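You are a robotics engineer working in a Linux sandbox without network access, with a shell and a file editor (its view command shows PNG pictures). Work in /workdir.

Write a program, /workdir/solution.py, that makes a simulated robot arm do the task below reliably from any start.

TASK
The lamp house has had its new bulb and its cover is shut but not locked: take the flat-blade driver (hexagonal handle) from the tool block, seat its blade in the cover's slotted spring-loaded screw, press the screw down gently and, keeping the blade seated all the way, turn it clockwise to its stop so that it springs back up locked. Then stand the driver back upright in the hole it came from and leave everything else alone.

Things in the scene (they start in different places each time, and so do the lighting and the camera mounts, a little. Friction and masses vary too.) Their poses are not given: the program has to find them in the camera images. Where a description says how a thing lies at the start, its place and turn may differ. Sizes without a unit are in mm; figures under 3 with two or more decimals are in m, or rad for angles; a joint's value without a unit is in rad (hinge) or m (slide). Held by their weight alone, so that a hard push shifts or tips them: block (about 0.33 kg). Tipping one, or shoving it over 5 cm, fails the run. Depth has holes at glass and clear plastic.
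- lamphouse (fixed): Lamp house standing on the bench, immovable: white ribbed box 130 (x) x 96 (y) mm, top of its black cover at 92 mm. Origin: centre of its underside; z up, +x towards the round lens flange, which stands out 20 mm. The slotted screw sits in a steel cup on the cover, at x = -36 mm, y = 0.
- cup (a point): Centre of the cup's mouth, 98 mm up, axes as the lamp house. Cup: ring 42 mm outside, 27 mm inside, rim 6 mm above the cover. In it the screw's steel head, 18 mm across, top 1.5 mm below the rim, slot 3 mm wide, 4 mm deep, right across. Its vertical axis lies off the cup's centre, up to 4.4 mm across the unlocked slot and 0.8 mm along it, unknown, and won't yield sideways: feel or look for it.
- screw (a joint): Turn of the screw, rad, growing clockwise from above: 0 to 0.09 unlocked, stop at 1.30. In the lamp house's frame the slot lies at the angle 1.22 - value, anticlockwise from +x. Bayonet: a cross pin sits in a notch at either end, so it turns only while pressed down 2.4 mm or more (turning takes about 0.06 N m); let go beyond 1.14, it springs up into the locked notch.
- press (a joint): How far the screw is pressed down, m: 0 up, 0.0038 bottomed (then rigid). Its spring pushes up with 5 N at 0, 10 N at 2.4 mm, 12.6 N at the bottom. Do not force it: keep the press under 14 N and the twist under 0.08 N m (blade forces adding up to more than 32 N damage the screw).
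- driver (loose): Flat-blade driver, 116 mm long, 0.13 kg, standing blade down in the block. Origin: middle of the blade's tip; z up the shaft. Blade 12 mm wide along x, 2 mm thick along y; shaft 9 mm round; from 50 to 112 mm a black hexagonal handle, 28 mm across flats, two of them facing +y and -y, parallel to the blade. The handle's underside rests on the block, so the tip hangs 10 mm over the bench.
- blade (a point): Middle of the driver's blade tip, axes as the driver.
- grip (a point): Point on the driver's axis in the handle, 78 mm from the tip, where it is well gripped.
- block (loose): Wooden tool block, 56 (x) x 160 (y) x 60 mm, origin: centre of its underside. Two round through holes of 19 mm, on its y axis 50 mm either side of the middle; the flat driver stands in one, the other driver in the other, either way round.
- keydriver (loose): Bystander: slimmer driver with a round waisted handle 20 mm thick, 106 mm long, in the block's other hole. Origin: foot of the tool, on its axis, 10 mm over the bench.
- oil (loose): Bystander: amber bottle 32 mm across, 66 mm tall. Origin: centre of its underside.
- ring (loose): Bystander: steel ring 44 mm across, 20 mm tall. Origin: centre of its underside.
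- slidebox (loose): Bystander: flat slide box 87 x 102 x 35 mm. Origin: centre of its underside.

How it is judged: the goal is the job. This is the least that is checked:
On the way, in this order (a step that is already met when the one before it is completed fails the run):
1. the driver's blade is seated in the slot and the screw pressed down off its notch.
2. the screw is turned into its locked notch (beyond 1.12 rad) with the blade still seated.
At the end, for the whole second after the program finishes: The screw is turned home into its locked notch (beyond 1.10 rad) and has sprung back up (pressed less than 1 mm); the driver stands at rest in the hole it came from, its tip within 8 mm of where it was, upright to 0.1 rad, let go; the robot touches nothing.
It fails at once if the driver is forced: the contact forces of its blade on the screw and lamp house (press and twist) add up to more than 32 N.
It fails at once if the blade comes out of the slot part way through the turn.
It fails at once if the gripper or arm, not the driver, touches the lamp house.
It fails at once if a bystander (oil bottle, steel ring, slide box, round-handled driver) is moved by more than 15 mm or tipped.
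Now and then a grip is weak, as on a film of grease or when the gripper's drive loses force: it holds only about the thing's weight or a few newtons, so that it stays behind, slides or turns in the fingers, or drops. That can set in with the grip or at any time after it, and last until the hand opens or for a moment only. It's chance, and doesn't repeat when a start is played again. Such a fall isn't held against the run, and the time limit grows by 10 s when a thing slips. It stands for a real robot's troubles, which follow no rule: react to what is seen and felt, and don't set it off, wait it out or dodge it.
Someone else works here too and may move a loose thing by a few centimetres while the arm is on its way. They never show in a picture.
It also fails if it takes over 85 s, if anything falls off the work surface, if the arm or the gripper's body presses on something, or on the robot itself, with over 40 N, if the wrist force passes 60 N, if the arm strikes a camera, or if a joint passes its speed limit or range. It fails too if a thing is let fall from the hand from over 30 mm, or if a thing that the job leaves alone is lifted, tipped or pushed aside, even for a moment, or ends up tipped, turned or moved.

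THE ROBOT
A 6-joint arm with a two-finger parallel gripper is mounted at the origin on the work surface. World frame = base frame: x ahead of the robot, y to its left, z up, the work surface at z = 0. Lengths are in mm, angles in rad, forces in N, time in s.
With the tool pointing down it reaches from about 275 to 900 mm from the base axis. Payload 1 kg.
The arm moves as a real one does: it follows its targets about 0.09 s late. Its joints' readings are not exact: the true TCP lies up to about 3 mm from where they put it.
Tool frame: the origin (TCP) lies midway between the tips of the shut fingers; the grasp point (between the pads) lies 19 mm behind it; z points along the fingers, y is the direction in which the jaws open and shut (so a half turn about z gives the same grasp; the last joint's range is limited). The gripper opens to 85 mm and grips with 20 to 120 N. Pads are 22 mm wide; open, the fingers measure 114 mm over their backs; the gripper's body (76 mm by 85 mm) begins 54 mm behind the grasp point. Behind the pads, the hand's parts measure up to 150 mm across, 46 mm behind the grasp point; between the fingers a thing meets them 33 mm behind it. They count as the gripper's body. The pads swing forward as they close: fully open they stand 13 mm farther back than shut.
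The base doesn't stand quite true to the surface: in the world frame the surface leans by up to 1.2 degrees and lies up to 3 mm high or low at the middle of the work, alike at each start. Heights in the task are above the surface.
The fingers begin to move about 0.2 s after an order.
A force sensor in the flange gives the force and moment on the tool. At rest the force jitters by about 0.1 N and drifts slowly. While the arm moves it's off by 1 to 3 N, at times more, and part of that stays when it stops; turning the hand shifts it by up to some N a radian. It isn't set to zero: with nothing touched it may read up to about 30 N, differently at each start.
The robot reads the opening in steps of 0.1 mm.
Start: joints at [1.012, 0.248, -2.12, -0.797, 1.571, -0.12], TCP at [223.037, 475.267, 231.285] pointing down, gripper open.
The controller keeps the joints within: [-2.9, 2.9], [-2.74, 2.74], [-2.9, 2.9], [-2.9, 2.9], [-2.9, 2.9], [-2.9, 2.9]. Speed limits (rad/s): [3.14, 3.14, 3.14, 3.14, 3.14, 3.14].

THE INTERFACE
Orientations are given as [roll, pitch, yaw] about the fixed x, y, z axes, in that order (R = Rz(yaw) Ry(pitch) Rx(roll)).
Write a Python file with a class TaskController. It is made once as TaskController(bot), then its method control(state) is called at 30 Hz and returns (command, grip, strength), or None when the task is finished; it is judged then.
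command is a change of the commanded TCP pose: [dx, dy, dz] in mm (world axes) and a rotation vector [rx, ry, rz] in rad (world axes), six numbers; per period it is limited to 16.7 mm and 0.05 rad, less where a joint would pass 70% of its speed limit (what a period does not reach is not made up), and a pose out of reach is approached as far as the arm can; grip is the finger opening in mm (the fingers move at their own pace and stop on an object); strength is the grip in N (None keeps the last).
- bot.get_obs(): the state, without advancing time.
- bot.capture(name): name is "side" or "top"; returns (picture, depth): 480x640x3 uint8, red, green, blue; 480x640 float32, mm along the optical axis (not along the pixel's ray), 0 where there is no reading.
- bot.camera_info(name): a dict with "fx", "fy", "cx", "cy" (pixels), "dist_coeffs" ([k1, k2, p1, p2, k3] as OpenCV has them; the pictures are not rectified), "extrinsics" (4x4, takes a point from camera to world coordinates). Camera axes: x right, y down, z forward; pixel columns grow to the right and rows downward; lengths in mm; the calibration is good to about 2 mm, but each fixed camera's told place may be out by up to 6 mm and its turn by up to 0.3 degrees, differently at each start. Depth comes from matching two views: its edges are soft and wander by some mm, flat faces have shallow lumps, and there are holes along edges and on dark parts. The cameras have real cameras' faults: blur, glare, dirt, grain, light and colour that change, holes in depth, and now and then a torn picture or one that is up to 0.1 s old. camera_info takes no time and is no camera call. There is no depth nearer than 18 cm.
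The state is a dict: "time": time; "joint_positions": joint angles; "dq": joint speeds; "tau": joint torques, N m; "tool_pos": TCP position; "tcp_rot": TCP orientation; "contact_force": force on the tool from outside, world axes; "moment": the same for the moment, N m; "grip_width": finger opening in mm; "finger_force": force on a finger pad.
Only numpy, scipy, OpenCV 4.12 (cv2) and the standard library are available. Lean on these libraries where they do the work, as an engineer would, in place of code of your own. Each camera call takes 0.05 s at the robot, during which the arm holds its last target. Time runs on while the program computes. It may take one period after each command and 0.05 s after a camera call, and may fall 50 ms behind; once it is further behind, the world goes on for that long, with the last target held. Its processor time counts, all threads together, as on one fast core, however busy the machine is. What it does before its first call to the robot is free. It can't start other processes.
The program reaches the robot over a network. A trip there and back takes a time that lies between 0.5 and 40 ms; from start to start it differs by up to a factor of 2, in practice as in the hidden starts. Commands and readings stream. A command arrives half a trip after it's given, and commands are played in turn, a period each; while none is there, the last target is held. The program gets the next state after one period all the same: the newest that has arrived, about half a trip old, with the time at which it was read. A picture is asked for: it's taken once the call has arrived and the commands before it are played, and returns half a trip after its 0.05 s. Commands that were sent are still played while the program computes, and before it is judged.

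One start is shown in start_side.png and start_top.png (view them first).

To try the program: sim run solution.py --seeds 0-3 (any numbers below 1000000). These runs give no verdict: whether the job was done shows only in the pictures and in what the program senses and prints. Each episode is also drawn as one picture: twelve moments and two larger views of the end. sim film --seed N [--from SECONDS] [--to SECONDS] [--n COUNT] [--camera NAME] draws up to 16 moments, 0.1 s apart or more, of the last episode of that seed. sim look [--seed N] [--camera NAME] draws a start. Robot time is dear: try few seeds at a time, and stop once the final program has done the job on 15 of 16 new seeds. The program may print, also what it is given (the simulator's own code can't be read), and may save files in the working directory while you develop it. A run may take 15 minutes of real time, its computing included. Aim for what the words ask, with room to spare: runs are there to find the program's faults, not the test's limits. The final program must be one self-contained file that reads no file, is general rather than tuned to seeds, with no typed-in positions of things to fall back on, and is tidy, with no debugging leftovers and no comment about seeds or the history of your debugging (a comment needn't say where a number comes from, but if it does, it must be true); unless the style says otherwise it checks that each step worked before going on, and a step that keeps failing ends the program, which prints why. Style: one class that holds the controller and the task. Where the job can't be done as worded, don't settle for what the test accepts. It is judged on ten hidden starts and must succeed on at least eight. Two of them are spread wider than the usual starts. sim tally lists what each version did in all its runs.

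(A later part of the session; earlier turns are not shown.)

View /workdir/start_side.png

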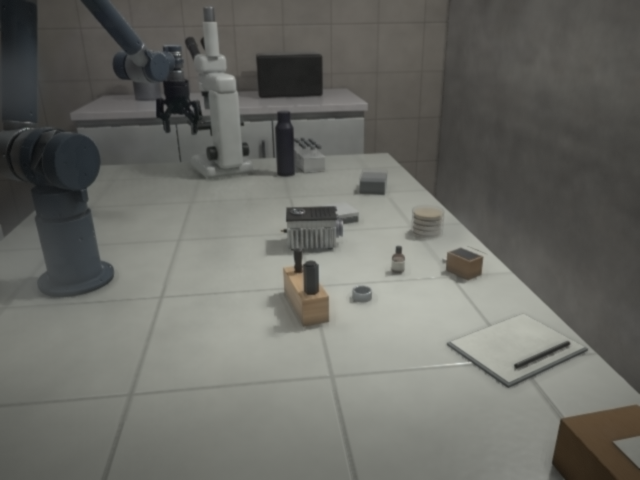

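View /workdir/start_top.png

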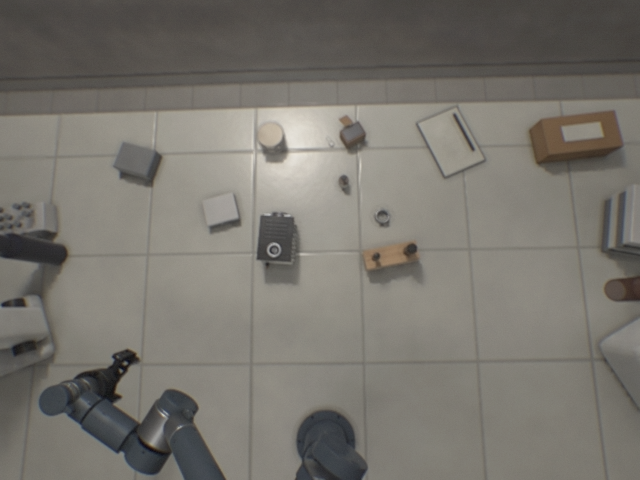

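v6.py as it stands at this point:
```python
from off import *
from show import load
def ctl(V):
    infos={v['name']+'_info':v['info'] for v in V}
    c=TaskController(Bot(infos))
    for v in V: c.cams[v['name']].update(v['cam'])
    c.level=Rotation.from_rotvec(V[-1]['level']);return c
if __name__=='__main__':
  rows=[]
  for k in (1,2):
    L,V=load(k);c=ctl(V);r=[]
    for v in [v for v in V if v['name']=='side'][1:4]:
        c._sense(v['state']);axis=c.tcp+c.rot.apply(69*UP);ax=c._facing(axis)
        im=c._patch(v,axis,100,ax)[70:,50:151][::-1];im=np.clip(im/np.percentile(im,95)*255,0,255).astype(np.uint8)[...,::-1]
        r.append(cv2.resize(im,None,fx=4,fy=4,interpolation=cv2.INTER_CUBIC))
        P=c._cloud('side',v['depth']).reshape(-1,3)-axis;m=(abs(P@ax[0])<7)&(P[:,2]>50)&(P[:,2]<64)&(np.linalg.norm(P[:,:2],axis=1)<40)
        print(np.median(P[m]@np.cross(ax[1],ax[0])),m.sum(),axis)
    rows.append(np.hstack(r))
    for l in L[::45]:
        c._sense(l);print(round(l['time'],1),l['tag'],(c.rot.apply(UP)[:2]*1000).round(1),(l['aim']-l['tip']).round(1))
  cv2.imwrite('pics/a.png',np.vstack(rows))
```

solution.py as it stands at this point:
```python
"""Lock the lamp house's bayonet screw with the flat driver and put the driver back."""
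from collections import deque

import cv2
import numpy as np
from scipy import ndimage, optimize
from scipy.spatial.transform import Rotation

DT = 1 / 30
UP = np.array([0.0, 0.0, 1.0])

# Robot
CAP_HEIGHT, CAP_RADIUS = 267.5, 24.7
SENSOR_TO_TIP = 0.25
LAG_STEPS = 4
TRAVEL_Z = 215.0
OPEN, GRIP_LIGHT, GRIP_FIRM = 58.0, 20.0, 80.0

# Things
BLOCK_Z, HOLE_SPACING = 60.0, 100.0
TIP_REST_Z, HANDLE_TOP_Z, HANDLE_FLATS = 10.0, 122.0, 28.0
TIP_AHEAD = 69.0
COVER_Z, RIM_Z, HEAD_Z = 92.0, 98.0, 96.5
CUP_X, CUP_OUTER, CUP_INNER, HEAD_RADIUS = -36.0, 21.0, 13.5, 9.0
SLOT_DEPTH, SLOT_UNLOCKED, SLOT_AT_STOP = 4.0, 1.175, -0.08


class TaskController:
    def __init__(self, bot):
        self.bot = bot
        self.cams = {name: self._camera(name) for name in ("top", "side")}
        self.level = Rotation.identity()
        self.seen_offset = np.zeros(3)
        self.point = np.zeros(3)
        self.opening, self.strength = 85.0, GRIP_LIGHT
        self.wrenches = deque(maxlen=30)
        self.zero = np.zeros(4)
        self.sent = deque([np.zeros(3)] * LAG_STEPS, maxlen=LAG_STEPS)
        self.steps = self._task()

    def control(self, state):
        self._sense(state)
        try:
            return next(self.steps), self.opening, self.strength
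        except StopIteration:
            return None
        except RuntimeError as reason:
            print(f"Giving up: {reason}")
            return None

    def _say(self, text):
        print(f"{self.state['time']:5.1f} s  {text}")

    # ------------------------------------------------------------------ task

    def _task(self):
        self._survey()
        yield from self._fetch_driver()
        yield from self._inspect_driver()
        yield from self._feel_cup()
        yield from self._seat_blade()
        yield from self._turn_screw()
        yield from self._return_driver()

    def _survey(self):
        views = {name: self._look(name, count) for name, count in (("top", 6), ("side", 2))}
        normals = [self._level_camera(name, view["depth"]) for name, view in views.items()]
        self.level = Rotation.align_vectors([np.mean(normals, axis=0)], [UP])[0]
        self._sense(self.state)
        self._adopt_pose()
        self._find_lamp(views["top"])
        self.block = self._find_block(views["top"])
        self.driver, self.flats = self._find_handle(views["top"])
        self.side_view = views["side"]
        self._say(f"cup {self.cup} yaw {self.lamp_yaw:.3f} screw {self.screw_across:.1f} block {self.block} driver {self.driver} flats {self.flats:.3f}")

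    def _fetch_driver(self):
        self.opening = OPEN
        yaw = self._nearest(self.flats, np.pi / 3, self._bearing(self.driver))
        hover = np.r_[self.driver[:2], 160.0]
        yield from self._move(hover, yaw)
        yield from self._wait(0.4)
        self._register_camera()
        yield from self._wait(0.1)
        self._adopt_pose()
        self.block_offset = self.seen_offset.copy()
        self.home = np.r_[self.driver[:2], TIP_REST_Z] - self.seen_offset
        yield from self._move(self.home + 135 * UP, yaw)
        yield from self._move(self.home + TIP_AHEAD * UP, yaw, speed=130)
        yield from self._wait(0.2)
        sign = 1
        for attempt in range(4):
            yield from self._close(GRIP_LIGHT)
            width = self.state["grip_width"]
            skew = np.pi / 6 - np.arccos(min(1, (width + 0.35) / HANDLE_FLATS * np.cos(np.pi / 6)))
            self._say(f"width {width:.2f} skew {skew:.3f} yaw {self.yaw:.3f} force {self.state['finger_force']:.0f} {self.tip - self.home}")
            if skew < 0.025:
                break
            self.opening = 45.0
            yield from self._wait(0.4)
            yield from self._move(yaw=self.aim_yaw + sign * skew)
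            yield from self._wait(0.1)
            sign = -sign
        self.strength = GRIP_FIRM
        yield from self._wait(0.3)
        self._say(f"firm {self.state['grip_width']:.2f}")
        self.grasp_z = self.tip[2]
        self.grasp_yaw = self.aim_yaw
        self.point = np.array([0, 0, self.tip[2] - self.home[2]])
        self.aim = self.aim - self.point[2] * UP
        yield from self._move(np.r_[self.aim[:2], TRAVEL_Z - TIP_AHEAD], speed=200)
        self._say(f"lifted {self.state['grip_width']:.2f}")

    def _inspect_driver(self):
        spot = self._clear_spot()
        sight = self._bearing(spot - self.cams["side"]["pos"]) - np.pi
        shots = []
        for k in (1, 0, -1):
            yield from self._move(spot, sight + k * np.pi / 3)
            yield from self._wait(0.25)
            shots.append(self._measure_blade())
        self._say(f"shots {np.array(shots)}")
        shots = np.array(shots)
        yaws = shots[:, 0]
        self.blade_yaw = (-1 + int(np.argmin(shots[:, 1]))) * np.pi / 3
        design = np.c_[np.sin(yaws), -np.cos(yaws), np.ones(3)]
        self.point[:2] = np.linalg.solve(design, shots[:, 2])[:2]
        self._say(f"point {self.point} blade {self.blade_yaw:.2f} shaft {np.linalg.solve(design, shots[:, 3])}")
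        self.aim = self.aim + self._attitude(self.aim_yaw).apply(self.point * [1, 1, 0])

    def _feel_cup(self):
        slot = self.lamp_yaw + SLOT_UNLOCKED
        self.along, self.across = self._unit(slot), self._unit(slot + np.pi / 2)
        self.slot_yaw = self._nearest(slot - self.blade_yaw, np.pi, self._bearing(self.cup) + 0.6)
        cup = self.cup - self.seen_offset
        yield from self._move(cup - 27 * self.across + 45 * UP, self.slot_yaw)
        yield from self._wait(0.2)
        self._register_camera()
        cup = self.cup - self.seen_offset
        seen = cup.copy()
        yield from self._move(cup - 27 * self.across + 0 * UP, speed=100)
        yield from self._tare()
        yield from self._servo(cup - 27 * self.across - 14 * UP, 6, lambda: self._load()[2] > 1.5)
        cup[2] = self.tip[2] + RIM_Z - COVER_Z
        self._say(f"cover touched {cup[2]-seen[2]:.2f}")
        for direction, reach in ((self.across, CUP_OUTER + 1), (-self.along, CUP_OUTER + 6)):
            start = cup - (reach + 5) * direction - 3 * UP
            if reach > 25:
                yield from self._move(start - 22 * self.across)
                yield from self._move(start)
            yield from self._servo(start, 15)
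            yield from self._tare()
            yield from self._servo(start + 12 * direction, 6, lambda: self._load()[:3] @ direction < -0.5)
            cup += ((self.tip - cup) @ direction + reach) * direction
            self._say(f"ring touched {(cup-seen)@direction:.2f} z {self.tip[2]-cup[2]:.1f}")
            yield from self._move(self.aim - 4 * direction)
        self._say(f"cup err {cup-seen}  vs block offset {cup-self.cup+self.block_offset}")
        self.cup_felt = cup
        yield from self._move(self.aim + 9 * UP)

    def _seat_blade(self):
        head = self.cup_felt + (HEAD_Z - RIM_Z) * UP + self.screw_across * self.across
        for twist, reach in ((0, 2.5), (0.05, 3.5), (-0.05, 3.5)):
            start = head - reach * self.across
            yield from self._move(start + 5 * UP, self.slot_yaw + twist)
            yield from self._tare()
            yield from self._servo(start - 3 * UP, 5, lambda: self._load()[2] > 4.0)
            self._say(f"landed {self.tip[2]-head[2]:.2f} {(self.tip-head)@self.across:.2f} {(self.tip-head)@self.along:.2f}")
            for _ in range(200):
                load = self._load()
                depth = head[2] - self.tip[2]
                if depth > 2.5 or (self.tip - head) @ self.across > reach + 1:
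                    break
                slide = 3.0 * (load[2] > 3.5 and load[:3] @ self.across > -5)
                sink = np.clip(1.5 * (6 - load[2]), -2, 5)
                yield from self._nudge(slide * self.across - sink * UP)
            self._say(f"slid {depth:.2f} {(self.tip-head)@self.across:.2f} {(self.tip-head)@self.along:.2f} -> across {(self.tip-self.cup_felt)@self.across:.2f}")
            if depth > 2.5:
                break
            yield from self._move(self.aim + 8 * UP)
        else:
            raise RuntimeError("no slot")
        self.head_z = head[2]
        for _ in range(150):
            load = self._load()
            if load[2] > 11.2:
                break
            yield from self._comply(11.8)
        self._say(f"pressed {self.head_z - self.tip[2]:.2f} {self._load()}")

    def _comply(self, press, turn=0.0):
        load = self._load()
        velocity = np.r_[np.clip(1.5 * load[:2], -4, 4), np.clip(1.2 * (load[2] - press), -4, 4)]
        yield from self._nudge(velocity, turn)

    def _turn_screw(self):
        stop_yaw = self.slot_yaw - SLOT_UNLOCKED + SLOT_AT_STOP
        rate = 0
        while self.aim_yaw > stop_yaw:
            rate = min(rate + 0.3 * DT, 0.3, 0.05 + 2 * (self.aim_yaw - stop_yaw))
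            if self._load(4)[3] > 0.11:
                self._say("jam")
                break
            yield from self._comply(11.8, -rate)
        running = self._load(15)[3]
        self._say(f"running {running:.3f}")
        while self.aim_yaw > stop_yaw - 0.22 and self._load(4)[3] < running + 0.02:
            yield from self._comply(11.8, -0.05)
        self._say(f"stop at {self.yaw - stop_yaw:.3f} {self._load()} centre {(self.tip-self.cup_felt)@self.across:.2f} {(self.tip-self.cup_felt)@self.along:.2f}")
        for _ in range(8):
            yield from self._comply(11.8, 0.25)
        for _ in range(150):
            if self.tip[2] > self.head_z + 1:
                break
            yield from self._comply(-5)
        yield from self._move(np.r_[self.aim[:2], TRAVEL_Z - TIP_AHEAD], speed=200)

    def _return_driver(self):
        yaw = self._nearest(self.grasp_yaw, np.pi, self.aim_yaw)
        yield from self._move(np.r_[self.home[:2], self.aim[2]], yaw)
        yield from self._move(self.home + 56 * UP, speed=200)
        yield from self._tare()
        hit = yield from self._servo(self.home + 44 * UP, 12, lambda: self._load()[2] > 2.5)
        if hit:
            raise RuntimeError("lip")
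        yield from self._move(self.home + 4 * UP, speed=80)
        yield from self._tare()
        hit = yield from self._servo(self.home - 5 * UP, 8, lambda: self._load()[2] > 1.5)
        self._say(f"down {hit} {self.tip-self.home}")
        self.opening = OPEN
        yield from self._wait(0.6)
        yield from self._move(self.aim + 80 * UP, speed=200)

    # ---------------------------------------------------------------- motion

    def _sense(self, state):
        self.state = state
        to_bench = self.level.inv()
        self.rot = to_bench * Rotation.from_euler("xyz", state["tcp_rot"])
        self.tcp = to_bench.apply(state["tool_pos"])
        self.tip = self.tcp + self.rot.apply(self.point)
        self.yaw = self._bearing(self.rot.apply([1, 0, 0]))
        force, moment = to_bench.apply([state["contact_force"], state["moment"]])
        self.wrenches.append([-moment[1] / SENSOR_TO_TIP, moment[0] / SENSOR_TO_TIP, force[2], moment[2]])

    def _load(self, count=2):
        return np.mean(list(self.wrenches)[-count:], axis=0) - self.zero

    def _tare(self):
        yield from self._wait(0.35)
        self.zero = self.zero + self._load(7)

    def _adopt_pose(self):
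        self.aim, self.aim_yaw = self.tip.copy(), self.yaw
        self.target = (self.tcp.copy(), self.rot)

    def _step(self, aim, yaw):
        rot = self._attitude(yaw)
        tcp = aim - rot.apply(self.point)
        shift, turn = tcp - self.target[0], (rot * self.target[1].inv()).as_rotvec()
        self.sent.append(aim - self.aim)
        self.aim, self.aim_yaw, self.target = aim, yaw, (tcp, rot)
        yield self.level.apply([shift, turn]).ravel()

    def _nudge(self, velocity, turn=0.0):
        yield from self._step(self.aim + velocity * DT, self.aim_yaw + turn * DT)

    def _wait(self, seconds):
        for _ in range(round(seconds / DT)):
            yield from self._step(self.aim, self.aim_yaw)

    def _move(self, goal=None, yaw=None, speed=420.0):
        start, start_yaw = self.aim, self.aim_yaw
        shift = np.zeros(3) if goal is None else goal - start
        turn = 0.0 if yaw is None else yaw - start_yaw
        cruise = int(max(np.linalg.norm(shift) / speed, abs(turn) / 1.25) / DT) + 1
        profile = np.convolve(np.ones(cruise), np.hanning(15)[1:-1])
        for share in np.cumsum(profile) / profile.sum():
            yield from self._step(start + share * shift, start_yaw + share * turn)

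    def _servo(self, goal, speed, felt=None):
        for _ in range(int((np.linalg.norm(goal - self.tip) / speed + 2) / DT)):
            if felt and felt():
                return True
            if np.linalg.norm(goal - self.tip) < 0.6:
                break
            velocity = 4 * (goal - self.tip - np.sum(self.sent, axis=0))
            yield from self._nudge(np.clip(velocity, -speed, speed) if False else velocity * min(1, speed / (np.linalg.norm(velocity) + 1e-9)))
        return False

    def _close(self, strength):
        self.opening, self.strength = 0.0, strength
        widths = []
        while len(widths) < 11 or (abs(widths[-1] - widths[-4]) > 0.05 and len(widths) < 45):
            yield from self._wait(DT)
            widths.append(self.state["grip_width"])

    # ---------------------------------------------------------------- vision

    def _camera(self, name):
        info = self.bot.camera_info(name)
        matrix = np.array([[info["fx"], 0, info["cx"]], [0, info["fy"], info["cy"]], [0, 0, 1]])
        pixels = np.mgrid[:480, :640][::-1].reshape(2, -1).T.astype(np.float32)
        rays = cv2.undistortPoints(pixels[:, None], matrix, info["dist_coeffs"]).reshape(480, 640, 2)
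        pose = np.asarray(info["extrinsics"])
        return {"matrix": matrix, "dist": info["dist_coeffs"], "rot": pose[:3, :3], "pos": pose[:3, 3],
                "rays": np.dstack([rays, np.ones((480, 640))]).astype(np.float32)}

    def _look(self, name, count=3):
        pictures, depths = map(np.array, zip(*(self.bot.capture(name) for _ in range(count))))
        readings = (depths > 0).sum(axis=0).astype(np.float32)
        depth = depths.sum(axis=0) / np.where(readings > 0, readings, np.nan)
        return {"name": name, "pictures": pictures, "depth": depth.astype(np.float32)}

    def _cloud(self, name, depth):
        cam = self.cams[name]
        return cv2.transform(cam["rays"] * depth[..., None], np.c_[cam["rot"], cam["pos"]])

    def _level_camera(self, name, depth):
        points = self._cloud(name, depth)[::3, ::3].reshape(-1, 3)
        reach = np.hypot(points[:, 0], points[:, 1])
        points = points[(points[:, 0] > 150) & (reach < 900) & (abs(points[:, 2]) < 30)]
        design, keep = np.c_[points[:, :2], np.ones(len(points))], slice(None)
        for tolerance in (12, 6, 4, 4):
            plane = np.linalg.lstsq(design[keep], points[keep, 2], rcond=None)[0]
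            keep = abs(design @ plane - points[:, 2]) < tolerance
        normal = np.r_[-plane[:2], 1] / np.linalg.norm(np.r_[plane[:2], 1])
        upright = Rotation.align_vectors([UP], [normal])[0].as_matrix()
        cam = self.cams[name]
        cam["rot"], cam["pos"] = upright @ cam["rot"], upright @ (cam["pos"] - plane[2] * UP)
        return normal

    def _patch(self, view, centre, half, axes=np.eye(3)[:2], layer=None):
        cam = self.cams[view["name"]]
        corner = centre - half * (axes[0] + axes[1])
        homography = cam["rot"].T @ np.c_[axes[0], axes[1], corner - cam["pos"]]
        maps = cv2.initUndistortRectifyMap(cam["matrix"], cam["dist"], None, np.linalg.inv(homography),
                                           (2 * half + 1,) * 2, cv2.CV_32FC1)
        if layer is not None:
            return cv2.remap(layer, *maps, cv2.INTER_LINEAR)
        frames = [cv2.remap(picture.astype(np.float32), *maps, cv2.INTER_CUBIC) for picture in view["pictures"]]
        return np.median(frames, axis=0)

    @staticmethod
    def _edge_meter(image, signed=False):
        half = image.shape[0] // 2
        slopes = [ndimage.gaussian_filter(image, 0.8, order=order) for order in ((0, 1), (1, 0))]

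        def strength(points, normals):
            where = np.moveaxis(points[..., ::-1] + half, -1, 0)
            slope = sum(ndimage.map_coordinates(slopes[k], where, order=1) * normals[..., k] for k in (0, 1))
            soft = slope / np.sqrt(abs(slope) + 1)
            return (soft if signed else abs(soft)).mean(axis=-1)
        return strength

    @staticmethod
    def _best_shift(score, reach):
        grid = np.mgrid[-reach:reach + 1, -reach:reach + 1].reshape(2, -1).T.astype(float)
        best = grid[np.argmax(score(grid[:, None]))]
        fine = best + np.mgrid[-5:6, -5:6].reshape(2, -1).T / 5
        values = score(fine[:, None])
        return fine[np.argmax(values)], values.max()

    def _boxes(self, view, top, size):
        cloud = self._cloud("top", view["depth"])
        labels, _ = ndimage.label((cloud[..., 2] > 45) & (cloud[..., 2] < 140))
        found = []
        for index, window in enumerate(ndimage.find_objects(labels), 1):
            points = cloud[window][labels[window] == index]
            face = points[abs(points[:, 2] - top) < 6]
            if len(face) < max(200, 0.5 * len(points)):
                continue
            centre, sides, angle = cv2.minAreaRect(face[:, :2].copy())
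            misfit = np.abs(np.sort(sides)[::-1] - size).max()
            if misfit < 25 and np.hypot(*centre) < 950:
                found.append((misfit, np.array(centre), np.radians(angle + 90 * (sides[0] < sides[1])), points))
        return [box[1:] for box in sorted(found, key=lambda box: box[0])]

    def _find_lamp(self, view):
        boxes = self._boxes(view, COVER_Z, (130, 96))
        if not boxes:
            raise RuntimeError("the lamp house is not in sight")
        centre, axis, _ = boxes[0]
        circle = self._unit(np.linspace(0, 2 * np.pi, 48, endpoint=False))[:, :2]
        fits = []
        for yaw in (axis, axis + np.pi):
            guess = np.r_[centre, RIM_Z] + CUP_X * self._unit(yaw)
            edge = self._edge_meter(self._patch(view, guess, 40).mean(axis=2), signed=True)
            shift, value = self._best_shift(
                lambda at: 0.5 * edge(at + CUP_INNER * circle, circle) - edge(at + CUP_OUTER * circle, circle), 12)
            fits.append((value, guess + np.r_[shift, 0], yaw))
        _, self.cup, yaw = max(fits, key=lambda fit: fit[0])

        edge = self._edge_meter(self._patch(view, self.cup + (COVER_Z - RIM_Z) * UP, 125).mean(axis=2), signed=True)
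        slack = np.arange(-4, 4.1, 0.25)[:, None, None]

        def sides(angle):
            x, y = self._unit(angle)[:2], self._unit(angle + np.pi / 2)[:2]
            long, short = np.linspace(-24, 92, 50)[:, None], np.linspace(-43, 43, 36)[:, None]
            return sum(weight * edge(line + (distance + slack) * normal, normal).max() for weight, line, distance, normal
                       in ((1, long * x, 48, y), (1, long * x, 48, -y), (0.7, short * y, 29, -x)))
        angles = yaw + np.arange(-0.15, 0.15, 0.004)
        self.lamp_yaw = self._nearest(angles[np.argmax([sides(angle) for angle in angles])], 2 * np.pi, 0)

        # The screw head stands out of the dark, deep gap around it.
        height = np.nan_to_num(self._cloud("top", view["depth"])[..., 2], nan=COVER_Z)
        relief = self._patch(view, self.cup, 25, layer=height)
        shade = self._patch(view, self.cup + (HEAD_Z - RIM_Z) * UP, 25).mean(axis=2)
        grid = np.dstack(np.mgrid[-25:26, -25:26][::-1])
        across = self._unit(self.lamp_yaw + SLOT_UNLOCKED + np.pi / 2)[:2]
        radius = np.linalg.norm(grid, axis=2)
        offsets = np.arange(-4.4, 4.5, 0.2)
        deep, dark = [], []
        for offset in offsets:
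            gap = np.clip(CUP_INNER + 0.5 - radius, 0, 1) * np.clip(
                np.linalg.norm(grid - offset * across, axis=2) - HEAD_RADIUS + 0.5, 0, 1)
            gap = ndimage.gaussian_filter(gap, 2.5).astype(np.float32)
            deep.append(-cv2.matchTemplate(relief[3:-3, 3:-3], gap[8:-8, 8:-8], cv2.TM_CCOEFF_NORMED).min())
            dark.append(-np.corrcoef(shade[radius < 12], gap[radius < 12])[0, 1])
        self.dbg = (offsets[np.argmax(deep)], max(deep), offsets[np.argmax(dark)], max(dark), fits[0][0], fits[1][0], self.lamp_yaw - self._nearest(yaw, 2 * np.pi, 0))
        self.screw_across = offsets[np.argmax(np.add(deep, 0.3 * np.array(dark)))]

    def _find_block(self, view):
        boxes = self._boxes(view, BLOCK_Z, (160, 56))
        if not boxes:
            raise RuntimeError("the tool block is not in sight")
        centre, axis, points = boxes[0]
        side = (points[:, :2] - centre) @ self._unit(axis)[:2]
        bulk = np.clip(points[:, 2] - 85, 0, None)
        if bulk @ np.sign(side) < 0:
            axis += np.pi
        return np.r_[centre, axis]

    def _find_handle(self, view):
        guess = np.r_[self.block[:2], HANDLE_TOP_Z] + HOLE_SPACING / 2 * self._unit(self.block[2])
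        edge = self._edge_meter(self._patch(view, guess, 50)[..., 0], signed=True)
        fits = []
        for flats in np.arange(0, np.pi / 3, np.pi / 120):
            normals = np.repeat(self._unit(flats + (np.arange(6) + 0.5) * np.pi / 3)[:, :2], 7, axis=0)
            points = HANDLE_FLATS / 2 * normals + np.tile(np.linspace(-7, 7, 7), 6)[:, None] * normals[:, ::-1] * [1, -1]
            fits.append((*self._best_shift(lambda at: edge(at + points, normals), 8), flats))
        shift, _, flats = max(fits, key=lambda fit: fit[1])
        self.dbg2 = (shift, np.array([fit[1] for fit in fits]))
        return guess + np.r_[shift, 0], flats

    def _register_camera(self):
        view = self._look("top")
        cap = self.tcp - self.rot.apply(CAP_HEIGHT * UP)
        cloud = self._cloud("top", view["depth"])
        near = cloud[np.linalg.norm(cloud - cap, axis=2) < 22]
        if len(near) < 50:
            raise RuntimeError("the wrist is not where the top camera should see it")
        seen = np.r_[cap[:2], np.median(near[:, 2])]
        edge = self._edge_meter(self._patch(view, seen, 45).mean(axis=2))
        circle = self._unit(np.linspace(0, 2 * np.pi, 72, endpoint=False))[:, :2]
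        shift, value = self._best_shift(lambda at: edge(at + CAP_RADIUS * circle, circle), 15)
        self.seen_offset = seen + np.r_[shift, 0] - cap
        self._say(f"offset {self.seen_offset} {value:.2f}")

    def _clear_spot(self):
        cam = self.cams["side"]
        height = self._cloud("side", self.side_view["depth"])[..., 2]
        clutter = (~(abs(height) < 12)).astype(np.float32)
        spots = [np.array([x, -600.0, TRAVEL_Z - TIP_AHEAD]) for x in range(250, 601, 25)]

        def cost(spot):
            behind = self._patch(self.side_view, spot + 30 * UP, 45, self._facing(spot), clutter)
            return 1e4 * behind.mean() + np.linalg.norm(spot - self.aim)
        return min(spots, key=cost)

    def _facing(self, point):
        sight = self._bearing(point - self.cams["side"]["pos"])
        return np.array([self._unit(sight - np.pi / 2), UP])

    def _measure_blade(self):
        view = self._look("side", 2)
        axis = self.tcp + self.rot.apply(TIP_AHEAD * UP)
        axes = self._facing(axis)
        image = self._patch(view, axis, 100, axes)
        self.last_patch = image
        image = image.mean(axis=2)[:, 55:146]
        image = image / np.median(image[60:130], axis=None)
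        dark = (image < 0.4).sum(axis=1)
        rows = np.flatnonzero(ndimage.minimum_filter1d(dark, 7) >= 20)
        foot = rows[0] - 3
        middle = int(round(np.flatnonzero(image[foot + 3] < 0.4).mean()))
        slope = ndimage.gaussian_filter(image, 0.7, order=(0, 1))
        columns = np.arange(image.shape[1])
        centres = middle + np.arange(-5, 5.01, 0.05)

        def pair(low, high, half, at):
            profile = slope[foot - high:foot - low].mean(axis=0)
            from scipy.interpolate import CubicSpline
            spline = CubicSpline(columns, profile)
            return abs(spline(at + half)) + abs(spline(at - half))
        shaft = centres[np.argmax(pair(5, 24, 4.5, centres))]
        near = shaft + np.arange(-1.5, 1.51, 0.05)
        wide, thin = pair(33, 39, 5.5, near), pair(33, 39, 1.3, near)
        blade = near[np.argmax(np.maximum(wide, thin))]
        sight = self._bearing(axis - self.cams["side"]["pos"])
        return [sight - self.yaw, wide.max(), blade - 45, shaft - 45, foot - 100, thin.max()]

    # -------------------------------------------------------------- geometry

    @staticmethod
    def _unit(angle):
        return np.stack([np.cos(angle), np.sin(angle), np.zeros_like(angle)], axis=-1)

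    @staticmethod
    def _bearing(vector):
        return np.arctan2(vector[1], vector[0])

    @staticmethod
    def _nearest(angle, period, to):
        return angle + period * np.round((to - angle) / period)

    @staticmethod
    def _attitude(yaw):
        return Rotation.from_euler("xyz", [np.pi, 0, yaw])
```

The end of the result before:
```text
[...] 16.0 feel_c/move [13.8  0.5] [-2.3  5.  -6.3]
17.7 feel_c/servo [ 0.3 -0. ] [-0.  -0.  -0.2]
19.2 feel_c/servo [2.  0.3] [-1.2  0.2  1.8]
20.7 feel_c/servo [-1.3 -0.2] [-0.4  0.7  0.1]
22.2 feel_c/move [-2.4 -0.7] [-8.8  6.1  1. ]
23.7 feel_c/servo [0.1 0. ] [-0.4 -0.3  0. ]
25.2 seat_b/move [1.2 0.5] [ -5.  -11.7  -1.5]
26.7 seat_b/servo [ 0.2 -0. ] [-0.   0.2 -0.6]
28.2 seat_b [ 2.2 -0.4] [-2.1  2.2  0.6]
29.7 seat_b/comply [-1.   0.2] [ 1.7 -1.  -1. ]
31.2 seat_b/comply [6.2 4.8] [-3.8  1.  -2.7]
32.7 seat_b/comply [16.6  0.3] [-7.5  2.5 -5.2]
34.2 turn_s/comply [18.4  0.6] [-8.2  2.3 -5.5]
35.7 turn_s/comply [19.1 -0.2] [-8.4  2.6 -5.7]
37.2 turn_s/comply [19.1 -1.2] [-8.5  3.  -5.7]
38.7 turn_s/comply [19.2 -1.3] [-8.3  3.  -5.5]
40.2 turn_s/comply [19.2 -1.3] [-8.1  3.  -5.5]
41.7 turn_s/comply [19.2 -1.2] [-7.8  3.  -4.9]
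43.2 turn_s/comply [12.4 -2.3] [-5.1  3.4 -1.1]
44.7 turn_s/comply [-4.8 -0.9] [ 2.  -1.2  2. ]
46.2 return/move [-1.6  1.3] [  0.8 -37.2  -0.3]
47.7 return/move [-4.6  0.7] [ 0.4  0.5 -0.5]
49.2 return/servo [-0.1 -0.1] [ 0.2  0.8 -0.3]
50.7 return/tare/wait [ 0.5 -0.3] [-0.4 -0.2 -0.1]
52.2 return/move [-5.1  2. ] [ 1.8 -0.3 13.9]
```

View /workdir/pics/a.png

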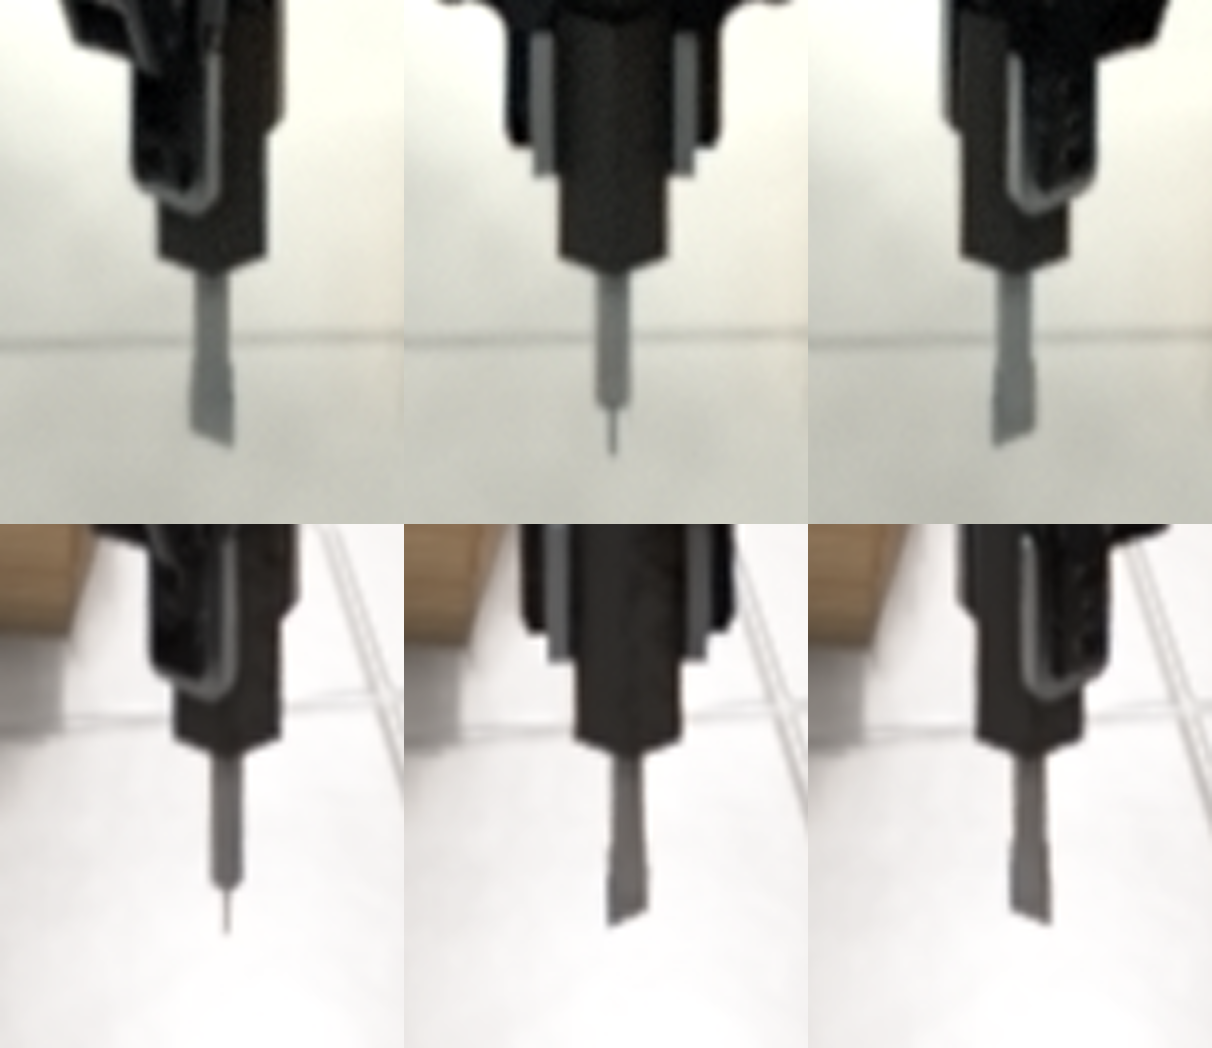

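```bash
cd /workdir; cp solution.py v1.py; python3 - <<'E'
s=open('v1.py').read()
vision=s[s.index("    # ---------------------------------------------------------------- vision"):]
head='''"""Lock the lamp house's bayonet screw with the flat driver and put the driver back."""
from collections import deque

import cv2
import numpy as np
from scipy import ndimage
from scipy.interpolate import CubicSpline
from scipy.spatial.transform import Rotation

DT = 1 / 30
UP = np.array([0.0, 0.0, 1.0])

# Robot
CAP_HEIGHT, CAP_RADIUS = 267.5, 24.7
SENSOR_TO_TIP = 0.25
LAG_STEPS = 4
OPEN, GRIP_LIGHT, GRIP_FIRM = 58.0, 20.0, 80.0

# Things
BLOCK_Z, HOLE_SPACING = 60.0, 100.0
TIP_REST_Z, HANDLE_TOP_Z, HANDLE_FLATS = 10.0, 122.0, 28.0
TIP_AHEAD, CARRY_Z, HOVER_Z = 69.0, 150.0, 150.0
COVER_Z, RIM_Z, HEAD_Z = 92.0, 98.0, 96.5
CUP_X, CUP_OUTER, CUP_INNER, HEAD_RADIUS = -36.0, 21.0, 13.5, 9.0
SLOT_DEPTH, SLOT_UNLOCKED, SLOT_AT_STOP = 4.0, 1.175, -0.08
PRESS, WIND_UP = 11.8, 0.13


class TaskController:
    def __init__(self, bot):
        self.bot = bot
        self.cams = {name: self._camera(name) for name in ("top", "side")}
        self.level = Rotation.identity()
        self.point = np.zeros(3)
        self.opening, self.strength = 85.0, GRIP_LIGHT
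        self.wrenches = deque(maxlen=30)
        self.zero = np.zeros(4)
        self.sent = deque([np.zeros(3)] * LAG_STEPS, maxlen=LAG_STEPS)
        self.holding = self.locked = self.in_step = False
        self.grasps = 0
        self.steps = self._start()

    def control(self, state):
        self._sense(state)
        if self.holding and state["grip_width"] < 20:
            self.steps = self._recover()
        try:
            return next(self.steps), self.opening, self.strength
        except StopIteration:
            return None
        except RuntimeError as reason:
            self._say(f"giving up: {reason}")
            return None

    def _say(self, text):
        print(f"{self.state['time']:5.1f} s  {text}")

    # ------------------------------------------------------------------ task

    def _start(self):
        top, side = self._look("top", 6), self._look("side", 2)
        normals = [self._level_camera(view) for view in (top, side)]
        self.level = Rotation.align_vectors([np.mean(normals, axis=0)], [UP])[0]
        self._sense(self.state)
        self._adopt_pose()
        self._find_lamp(top)
        self._find_block(top, side)
        self._say(f"cup {self.cup} yaw {self.lamp_yaw:.3f} screw {self.screw_across:.1f} hole {self.hole}")
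        yield from self._work()

    def _work(self):
        while not (self.locked and self.driver_home):
            if not self.driver_home:
                raise RuntimeError("the driver is not in its hole")
            self.grasps += 1
            if self.grasps > 5:
                raise RuntimeError("the driver keeps slipping or missing the slot")
            if (yield from self._fetch_driver()):
                yield from self._use_driver()
                yield from self._return_driver()
            yield from self._look_again()
        self._say("done: screw locked, driver back in its hole")

    def _recover(self):
        self._say("the driver has left the hand")
        self._let_go()
        yield from self._wait(0.5)
        yield from self._look_again()
        yield from self._work()

    def _look_again(self):
        yield from self._move(np.r_[self.aim[:2], max(self.aim[2], HOVER_Z + 15)], speed=200)
        bearing = 1.05 if self._bearing(self.aim) > 0.15 else -1.05
        yield from self._move(520 * self._unit(bearing) + 230 * UP, self._nearest(self.aim_yaw, np.pi, bearing) if False else None)
        self._find_block(self._look("top", 4), self._look("side", 2))

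    def _fetch_driver(self):
        self.opening = OPEN
        yaw = self._nearest(self.flats, np.pi / 3, self._bearing(self.driver))
        yield from self._move(np.r_[self.driver[:2], HOVER_Z], yaw)
        yield from self._wait(0.4)
        self.block_offset = self._camera_offset()
        yield from self._wait(0.1)
        if not self.in_step:
            self._adopt_pose()
            self.in_step = True
        rest = np.r_[self.driver[:2], TIP_REST_Z] - self.block_offset
        yield from self._move(rest + 128 * UP, yaw)
        if self._block_moved():
            return False
        yield from self._tare(0.1)
        if (yield from self._move(rest + TIP_AHEAD * UP, speed=100, felt=lambda: self._load()[2] > 6)):
            self._say("the fingers met something on the way down")
            return False
        if self._block_moved():
            return False
        for sign in (1, -1, 1, -1, 1):
            yield from self._close(GRIP_LIGHT)
            skew = self._skew(27.7)
            self._say(f"width {self.state['grip_width']:.2f} skew {skew:.3f} force {self.state['finger_force']:.0f} {self.tip - rest}")
            if self.state["grip_width"] < 25:
                break
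            if skew < 0.025:
                self.strength = GRIP_FIRM
                yield from self._wait(0.3)
                self._say(f"firm {self.state['grip_width']:.2f} {self.state['finger_force']:.0f}")
                if self.state["finger_force"] > GRIP_FIRM / 2:
                    self._take_hold(self.tip[2] - rest[2])
                    self.grasp_yaw = self.aim_yaw
                    yield from self._move(np.r_[self.aim[:2], CARRY_Z], speed=200)
                    return True
            self.opening = 45.0
            yield from self._wait(0.4)
            yield from self._move(yaw=self.aim_yaw + sign * skew)
        self._say("no sound grip on the handle's flats")
        self._let_go()
        yield from self._wait(0.5)
        return False

    def _take_hold(self, tip_ahead):
        self.holding, self.driver_home = True, False
        self.held_width = self.state["grip_width"]
        self._set_point([0, 0, tip_ahead])

    def _let_go(self):
        self.holding, self.opening = False, OPEN
        self._set_point([0, 0, 0])

    def _skew(self, square_width):
        ratio = (self.state["grip_width"] - square_width) / HANDLE_FLATS + 1
        return max(0.0, np.pi / 6 - np.arccos(min(1, ratio * np.cos(np.pi / 6))))

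    def _use_driver(self):
        for _ in range(3):
            if not (yield from self._inspect_driver()):
                return
            if (yield from self._feel_cup()) and (yield from self._seat_blade()):
                yield from self._turn_screw()
            yield from self._move(np.r_[self.aim[:2], CARRY_Z], speed=150)
            if self.locked:
                return

    def _inspect_driver(self):
        spot = self._clear_spot()
        sight = self._bearing(spot - self.cams["side"]["pos"]) - np.pi
        sight = self._nearest(sight, np.pi, self._bearing(spot) + 0.3)
        shots = {}
        for k in (-1, 0, 1):
            yield from self._move(spot, sight + k * np.pi / 3)
            yield from self._wait(0.2)
            shots[k] = self._measure_driver()
        self._say(f"shots {np.array([list(shots[k].values()) for k in shots])}")
        edge_on = min(shots, key=lambda k: shots[k]["wide"])
        self.blade_yaw = -edge_on * np.pi / 3
        spread = shots[1]["sine"] - shots[-1]["sine"]
        tip_x, handle_x = ((shots[1][part] - shots[-1][part]) / spread for part in ("blade", "handle"))
        slide = shots[0]["bare"] - 20
        lean = (tip_x - handle_x) / 45
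        if abs(slide) > 2.5:
            self._set_point([tip_x, 0, TIP_AHEAD + slide])
        else:
            self._set_point([tip_x, 0, self.point[2]])
        self._say(f"point {self.point} blade {self.blade_yaw:.2f} slide {slide:.1f} lean {lean:.3f}")
        return slide < 5 and abs(lean) < 0.04 and self._skew(self.held_width) < 0.025

    def _feel_cup(self):
        slot = self.lamp_yaw + SLOT_UNLOCKED
        along, across = self.along, self.across = self._unit(slot), self._unit(slot + np.pi / 2)
        self.slot_yaw = self._nearest(slot - self.blade_yaw, np.pi, self._bearing(self.cup) + 0.5)
        beside = -28 * across
        yield from self._move(np.r_[(self.cup - self.block_offset + beside)[:2], CARRY_Z], self.slot_yaw)
        yield from self._wait(0.25)
        cup = self.cup - self._camera_offset()
        seen = cup.copy()
        yield from self._tare(0.1)
        yield from self._move(cup + beside + 30 * UP)
        if (yield from self._move(cup + beside - 2 * UP, speed=32, felt=lambda: self._load()[2] > 3.5)):
            self._say("the blade met the cover too early")
            return False
        yield from self._tare()
        if not (yield from self._servo(cup + beside - 13 * UP, 6, lambda: self._load()[2] > 1.5)):
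            self._say("the blade did not meet the cover")
            return False
        cup[2] = self.tip[2] + RIM_Z - COVER_Z
        self._say(f"cover touched {cup[2]-seen[2]:.2f}")
        for direction, reach in ((across, CUP_OUTER + 1), (-along, CUP_OUTER + 6)):
            start = cup - (reach + 6) * direction - 3 * UP
            if direction is not across:
                yield from self._move(start + beside)
                yield from self._move(start)
            yield from self._servo(start, 15)
            yield from self._tare(0.25)
            if not (yield from self._servo(start + 14 * direction, 8, lambda: self._load()[:3] @ direction < -0.6)):
                self._say("the blade did not meet the cup")
                return False
            cup += ((self.tip - cup) @ direction + reach) * direction
            self._say(f"ring touched {(cup-seen)@direction:.2f} z {self.tip[2]-cup[2]:.1f}")
        self.cup_felt = cup
        self.head = cup + (HEAD_Z - RIM_Z) * UP + self.screw_across * across
        yield from self._move(self.aim + 4 * along + 9 * UP)
        return True

    def _seat_blade(self):
        for twist, reach in ((0.0, 2.0), (0.05, 3.5), (-0.05, 3.5)):
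            start = self.head - reach * self.across
            yield from self._move(start + 5 * UP, self.slot_yaw + twist)
            yield from self._servo(start + 2 * UP, 10)
            yield from self._tare(0.25)
            outcome = yield from self._slide_in(reach + 1.5)
            self._say(f"{outcome} {self._depth():.2f} {(self.tip-self.head)@self.across:.2f} {(self.tip-self.head)@self.along:.2f} {self._load()}")
            if outcome == "seated":
                return True
            if outcome == "slipped":
                yield from self._regrip()
                return False
            yield from self._ease_off()
            yield from self._move(self.aim + 6 * UP)
        return False

    def _slide_in(self, limit):
        creep, depth = 0.0, self._depth()
        for _ in range(round(9 / DT)):
            load, sunk, depth = self._load(), self._depth() - depth, self._depth()
            if 1.5 < load[2] < 4.3 and np.hypot(*load[:2]) < 2.5:
                creep += sunk
            if creep > 1.8 or self._too_deep():
                return "slipped"
            in_slot = depth > 2.2 + max(0, load[2] - 5) / 2
            if in_slot and load[2] > PRESS - 1:
                return "seated"
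            offset, side_force = self.tip - self.head, load[:3] @ self.across
            velocity = np.clip(-2.5 * offset @ self.along, -4, 4) * self.along
            if in_slot:
                velocity += np.clip(2 * side_force, -6, 6) * self.across + np.clip(2 * (load[2] - PRESS), -6, 6) * UP
            elif offset @ self.across > limit:
                break
            else:
                glide = 3.0 if load[2] > 3.5 and side_force > -5 else 2 * side_force * (abs(side_force) > 2)
                velocity += np.clip(glide, -6, 6) * self.across + np.clip(1.5 * (load[2] - 5.8), -5, 3) * UP
            yield from self._nudge(velocity)
        return "missed"

    def _depth(self):
        return self.head[2] - self.tip[2]

    def _too_deep(self):
        return self._depth() > SLOT_DEPTH + np.clip((self._load(4)[2] - 5) / 2, 0, 3.8) + 2.2

    def _comply(self, press, turn=0.0):
        yield from self._nudge(np.clip(2 * (self._load()[:3] - press * UP), -7, 7), turn)

    def _ease_off(self):
        for _ in range(round(4 / DT)):
            if self._load(3)[2] < 2.2:
                return
            yield from self._comply(-1)

    def _regrip(self):
        self._say("the driver slipped in the fingers: gripping it afresh")
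        yield from self._ease_off()
        skew = self._skew(self.held_width)
        self.opening = self.state["grip_width"] + 4
        yield from self._wait(0.3)
        if skew > 0.03:
            yield from self._move(yaw=self.aim_yaw + skew)
        yield from self._close(GRIP_FIRM)

    def _turn_screw(self):
        stop_yaw = self.slot_yaw - SLOT_UNLOCKED + SLOT_AT_STOP - WIND_UP
        for _ in range(4):
            outcome = yield from self._turn_to(stop_yaw)
            pressed = self._depth()
            self._say(f"{outcome} at {self.yaw - stop_yaw:.3f} {self._load()} depth {pressed:.2f} centre {(self.tip-self.head)@self.across:.2f} {(self.tip-self.head)@self.along:.2f}")
            for _ in range(8):
                yield from self._comply(PRESS, 0.35)
            if outcome == "slipped":
                yield from self._regrip()
            else:
                yield from self._ease_off()
                self._say(f"rose {pressed - self._depth():.2f}")
                if pressed - self._depth() > 2.2 and self.yaw < stop_yaw + 0.4:
                    self.locked = True
                    yield from self._servo(self.tip + 6 * UP, 15)
                    return
            for _ in range(round(4 / DT)):
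                if self._load(3)[2] > PRESS - 0.5:
                    break
                yield from self._comply(PRESS + 0.5)
            self._set_point(self.point - (self._depth() - 7.6) * UP)
        raise RuntimeError("the screw does not reach its locked notch")

    def _turn_to(self, stop_yaw):
        rate, twists = 0.0, []
        while self.aim_yaw > stop_yaw - 0.1:
            to_go = self.aim_yaw - stop_yaw - 0.06
            rate = min(rate + 0.6 * DT, 0.4, 0.045 + 2.5 * max(0, to_go))
            twists.append(self._load(1)[3])
            if self._too_deep() or self._skew(self.held_width) > 0.05:
                return "slipped"
            if self._load(3)[3] > 0.1:
                return "jammed"
            if to_go < 0.03 and len(twists) > 30 and np.mean(twists[-5:]) > np.mean(twists[-28:-12]) + 0.014:
                return "stop"
            yield from self._comply(PRESS, -rate)
        return "no stop"

    def _return_driver(self):
        for _ in range(3):
            yaw = self._nearest(self.aim_yaw, np.pi, self.aim_yaw)
            home = np.r_[self.hole, TIP_REST_Z] - self.block_offset
            yield from self._move(np.r_[home[:2], CARRY_Z], self._nearest(self.grasp_yaw, np.pi / 3, np.clip(yaw, self._bearing(home) - 1.5, self._bearing(home) + 1.5)))
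            if not self._block_moved() and (yield from self._insert(home)):
                self._let_go()
                yield from self._wait(0.5)
                return
            yield from self._look_again()
        raise RuntimeError("the driver does not go into its hole")

    def _insert(self, home):
        lip = BLOCK_Z - TIP_REST_Z
        felt = lambda: self._load()[2] > 3
        for nudge in [np.zeros(3), *(4 * self._unit(self.aim_yaw + np.arange(6) * np.pi / 3))]:
            yield from self._move(home + nudge + (lip + 7) * UP, speed=150)
            yield from self._tare(0.25)
            if not (yield from self._servo(home + nudge + (lip - 6) * UP, 15, felt)):
                break
            self._say("the blade caught the hole's lip")
            yield from self._move(self.aim + 9 * UP)
        else:
            return False
        if not (yield from self._move(home + nudge + 4 * UP, speed=60, felt=lambda: self._load()[2] > 5)):
            yield from self._tare(0.2)
            hit = yield from self._servo(home + nudge - 9 * UP, 8, lambda: self._load()[2] > 1.5)
            self._say(f"down {hit} {self.tip-home}")
        return True

    # ---------------------------------------------------------------- motion

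    def _sense(self, state):
        self.state = state
        to_bench = self.level.inv()
        self.rot = to_bench * Rotation.from_euler("xyz", state["tcp_rot"])
        self.tcp = to_bench.apply(state["tool_pos"])
        self.tip = self.tcp + self.rot.apply(self.point)
        joints = state["joint_positions"]
        self.yaw = self._nearest(self._bearing(self.rot.apply([1, 0, 0])), 2 * np.pi, joints[0] - joints[5])
        force, moment = to_bench.apply([state["contact_force"], state["moment"]])
        self.wrenches.append([-moment[1] / SENSOR_TO_TIP, moment[0] / SENSOR_TO_TIP, force[2], moment[2]])

    def _load(self, count=2):
        return np.mean(list(self.wrenches)[-count:], axis=0) - self.zero

    def _tare(self, seconds=0.35):
        yield from self._wait(seconds)
        self.zero = self.zero + self._load(6)

    def _adopt_pose(self):
        self.aim, self.aim_yaw = self.tip.copy(), self.yaw
        self.target = (self.tcp.copy(), self.rot)

    def _set_point(self, point):
        self.point = np.array(point, float)
        self.aim = self.target[0] + self.target[1].apply(self.point)
        self.tip = self.tcp + self.rot.apply(self.point)

    def _step(self, aim, yaw):
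        rot = self._attitude(yaw)
        tcp = aim - rot.apply(self.point)
        shift, turn = tcp - self.target[0], (rot * self.target[1].inv()).as_rotvec()
        self.sent.append(aim - self.aim)
        self.aim, self.aim_yaw, self.target = aim, yaw, (tcp, rot)
        yield self.level.apply([shift, turn]).ravel()

    def _nudge(self, velocity, turn=0.0):
        yield from self._step(self.aim + velocity * DT, self.aim_yaw + turn * DT)

    def _wait(self, seconds):
        for _ in range(round(seconds / DT)):
            yield from self._step(self.aim, self.aim_yaw)

    def _move(self, goal=None, yaw=None, speed=450.0, felt=None):
        start, start_yaw = self.aim, self.aim_yaw
        shift = np.zeros(3) if goal is None else goal - start
        turn = 0.0 if yaw is None else yaw - start_yaw
        cruise = int(max(np.linalg.norm(shift) / speed, abs(turn) / 1.35) / DT) + 1
        profile = np.convolve(np.ones(cruise), np.hanning(15)[1:-1])
        for share in np.cumsum(profile) / profile.sum():
            if felt and felt():
                yield from self._step(self.aim - np.sum(self.sent, axis=0).clip(-9, 9), self.aim_yaw)
                return True
            yield from self._step(start + share * shift, start_yaw + share * turn)
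        return False

    def _servo(self, goal, speed, felt=None):
        for _ in range(int((np.linalg.norm(goal - self.tip) / speed + 2) / DT)):
            if felt and felt():
                return True
            if np.linalg.norm(goal - self.tip) < 0.7:
                break
            velocity = 4 * (goal - self.tip - np.sum(self.sent, axis=0))
            yield from self._nudge(velocity * min(1, speed / (np.linalg.norm(velocity) + 1e-9)))
        return False

    def _close(self, strength):
        self.opening, self.strength = 0.0, strength
        widths = []
        while len(widths) < 11 or (abs(widths[-1] - widths[-4]) > 0.05 and len(widths) < 45):
            yield from self._wait(DT)
            widths.append(self.state["grip_width"])

'''
v=vision
v=v.replace('''    def _level_camera(self, name, depth):
        points = self._cloud(name, depth)''','''    def _level_camera(self, view):
        points = self._cloud(view)''').replace('''        cam = self.cams[name]
        cam["rot"]''','''        cam = self.cams[view["name"]]
        cam["rot"]''').replace('''    def _cloud(self, name, depth):
        cam = self.cams[name]
        return cv2.transform(cam["rays"] * depth[..., None]''','''    def _cloud(self, view):
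        cam = self.cams[view["name"]]
        return cv2.transform(cam["rays"] * view["depth"][..., None]''').replace('self._cloud("top", view["depth"])','self._cloud(view)').replace('self._cloud("side", self.side_view["depth"])','self._cloud(self.side_view)')
a=v.index("    def _find_block");b=v.index("        edge = self._edge_meter(self._patch(view, guess, 50)")
v=v[:a]+'''    def _find_block(self, top, side):
        boxes = self._boxes(top, BLOCK_Z, (160, 56))
        if not boxes:
            raise RuntimeError("the tool block is not in sight")
        centre, axis, points = boxes[0]
        holes = [centre + sign * HOLE_SPACING / 2 * self._unit(axis)[:2] for sign in (1, -1)]
        bulk = [np.sum((np.linalg.norm(points[:, :2] - hole, axis=1) < 22) & (points[:, 2] > 100)) for hole in holes]
        self.driver_home = min(bulk) > 8
        self.hole = holes[np.argmax(bulk) if self.driver_home else np.argmin(bulk)]
        if self.driver_home:
            self.driver, self.flats = self._find_handle(top)
        self._say(f"block bulk {bulk} hole {self.hole} driver {self.driver} {self.flats:.2f}")

        cloud = self._cloud(side)
        local = (cloud[..., :2] - centre) @ np.array([self._unit(axis), self._unit(axis + np.pi / 2)])[:, :2].T
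        body = (abs(local) < [95, 43]).all(axis=2) & (cloud[..., 2] > 12) & (cloud[..., 2] < BLOCK_Z + 6)
        self.side_view, self.block_pixels = side, ndimage.binary_erosion(body, iterations=2)

    def _block_moved(self):
        view = self._look("side", 1)
        visible = self.block_pixels & (self._cloud(view)[..., 2] < BLOCK_Z + 10)
        changed = abs(view["depth"] - self.side_view["depth"])[visible] > 12
        self._say(f"changed {changed.mean():.3f} of {changed.size}")
        moved = changed.size > 50 and changed.mean() > 0.12
        if moved:
            self._say("the block has been moved")
        return moved

    def _find_handle(self, view):
        guess = np.r_[self.hole, HANDLE_TOP_Z]
'''+v[b:]
v=v.replace("        self.dbg2 = (shift, np.array([fit[1] for fit in fits]))\n","")
v=v.replace("def _register_camera","def _camera_offset").replace('''        self.seen_offset = seen + np.r_[shift, 0] - cap
        self._say(f"offset {self.seen_offset} {value:.2f}")''','''        self._say(f"offset {seen + np.r_[shift, 0] - cap} {value:.2f}")
        return seen + np.r_[shift, 0] - cap''').replace("TRAVEL_Z - TIP_AHEAD","CARRY_Z")
a=v.index("    def _measure_blade");b=v.index("    # -------------------------------------------------------------- geometry")
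v=v[:a]+'''    def _measure_driver(self):
        view = self._look("side", 2)
        axis = self.tcp + self.rot.apply(TIP_AHEAD * UP)
        axes = self._facing(axis)
        image = self._patch(view, axis, 100, axes).mean(axis=2)[:, 55:146]
        image /= np.median(image[60:130])
        dark = (image < 0.55).sum(axis=1)
        black = ndimage.minimum_filter1d((image < 0.45).sum(axis=1), 7) >= 22
        foot = np.argmax(black) - 3
        fingers = foot + np.argmax(dark[foot:] > 35)
        middle = np.flatnonzero(image[foot + 2] < 0.45).mean()
        slope = ndimage.gaussian_filter(image, 0.7, order=(0, 1))

        def edge_pair(rows, half, near, reach):
            profile = CubicSpline(np.arange(slope.shape[1]), slope[foot + rows[0]:foot + rows[1]].mean(axis=0))
            at = near + np.arange(-reach, reach, 0.05)
            strength = abs(profile(at + half)) + abs(profile(at - half))
            return strength.max(), at[np.argmax(strength)]
        _, handle = edge_pair((2, 7), 13.7, middle, 3)
        _, shaft = edge_pair((-28, -16), 4.5, handle, 6)
        ahead = shaft + (shaft - handle) / 2
        wide, thin = edge_pair((-40, -35), 5.5, ahead, 1.5), edge_pair((-40, -35), 1.3, ahead, 1.5)
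        return {"wide": wide[0], "blade": max(wide, thin)[1], "handle": handle, "bare": fingers - foot,
                "sine": self.rot.apply([1, 0, 0]) @ axes[0], "thin": thin[0], "shaft": shaft, "foot": foot}

'''+v[b:]
open('solution.py','w').write(head+v)
E
cat > v7.py <<'E'
from v6 import *
for k in sys.argv[1:]:
    L,V=load(k);c=ctl(V)
    for v in [v for v in V if v['name']=='side' and v['state']['tool_pos'][1]<-560 and v['state']['grip_width']<35]:
        c._sense(v['state']);c._look=lambda *a:v;m=c._measure_driver();print(k,round(c.yaw,2),{a:round(float(b),2) for a,b in m.items()})
E
python3 v7.py 1 2
```

```text
1 -0.56 {'wide': 0.3, 'blade': 47.47, 'handle': 47.6, 'bare': 34.0, 'sine': 0.87, 'thin': 0.02, 'shaft': 47.45, 'foot': 136.0}
1 -1.61 {'wide': 0.07, 'blade': 46.7, 'handle': 46.75, 'bare': 22.0, 'sine': -0.0, 'thin': 0.17, 'shaft': 46.75, 'foot': 136.0}
1 -2.65 {'wide': 0.3, 'blade': 46.02, 'handle': 46.2, 'bare': 44.0, 'sine': -0.87, 'thin': 0.01, 'shaft': 46.05, 'foot': 136.0}
2 -0.66 {'wide': 0.07, 'blade': 51.32, 'handle': 51.25, 'bare': 17.0, 'sine': 0.86, 'thin': 0.21, 'shaft': 51.1, 'foot': 147.0}
2 -1.71 {'wide': 0.41, 'blade': 50.37, 'handle': 50.6, 'bare': 19.0, 'sine': -0.0, 'thin': 0.03, 'shaft': 50.45, 'foot': 147.0}
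2 -2.76 {'wide': 0.4, 'blade': 50.12, 'handle': 49.95, 'bare': 16.0, 'sine': -0.87, 'thin': 0.02, 'shaft': 50.1, 'foot': 147.0}
```

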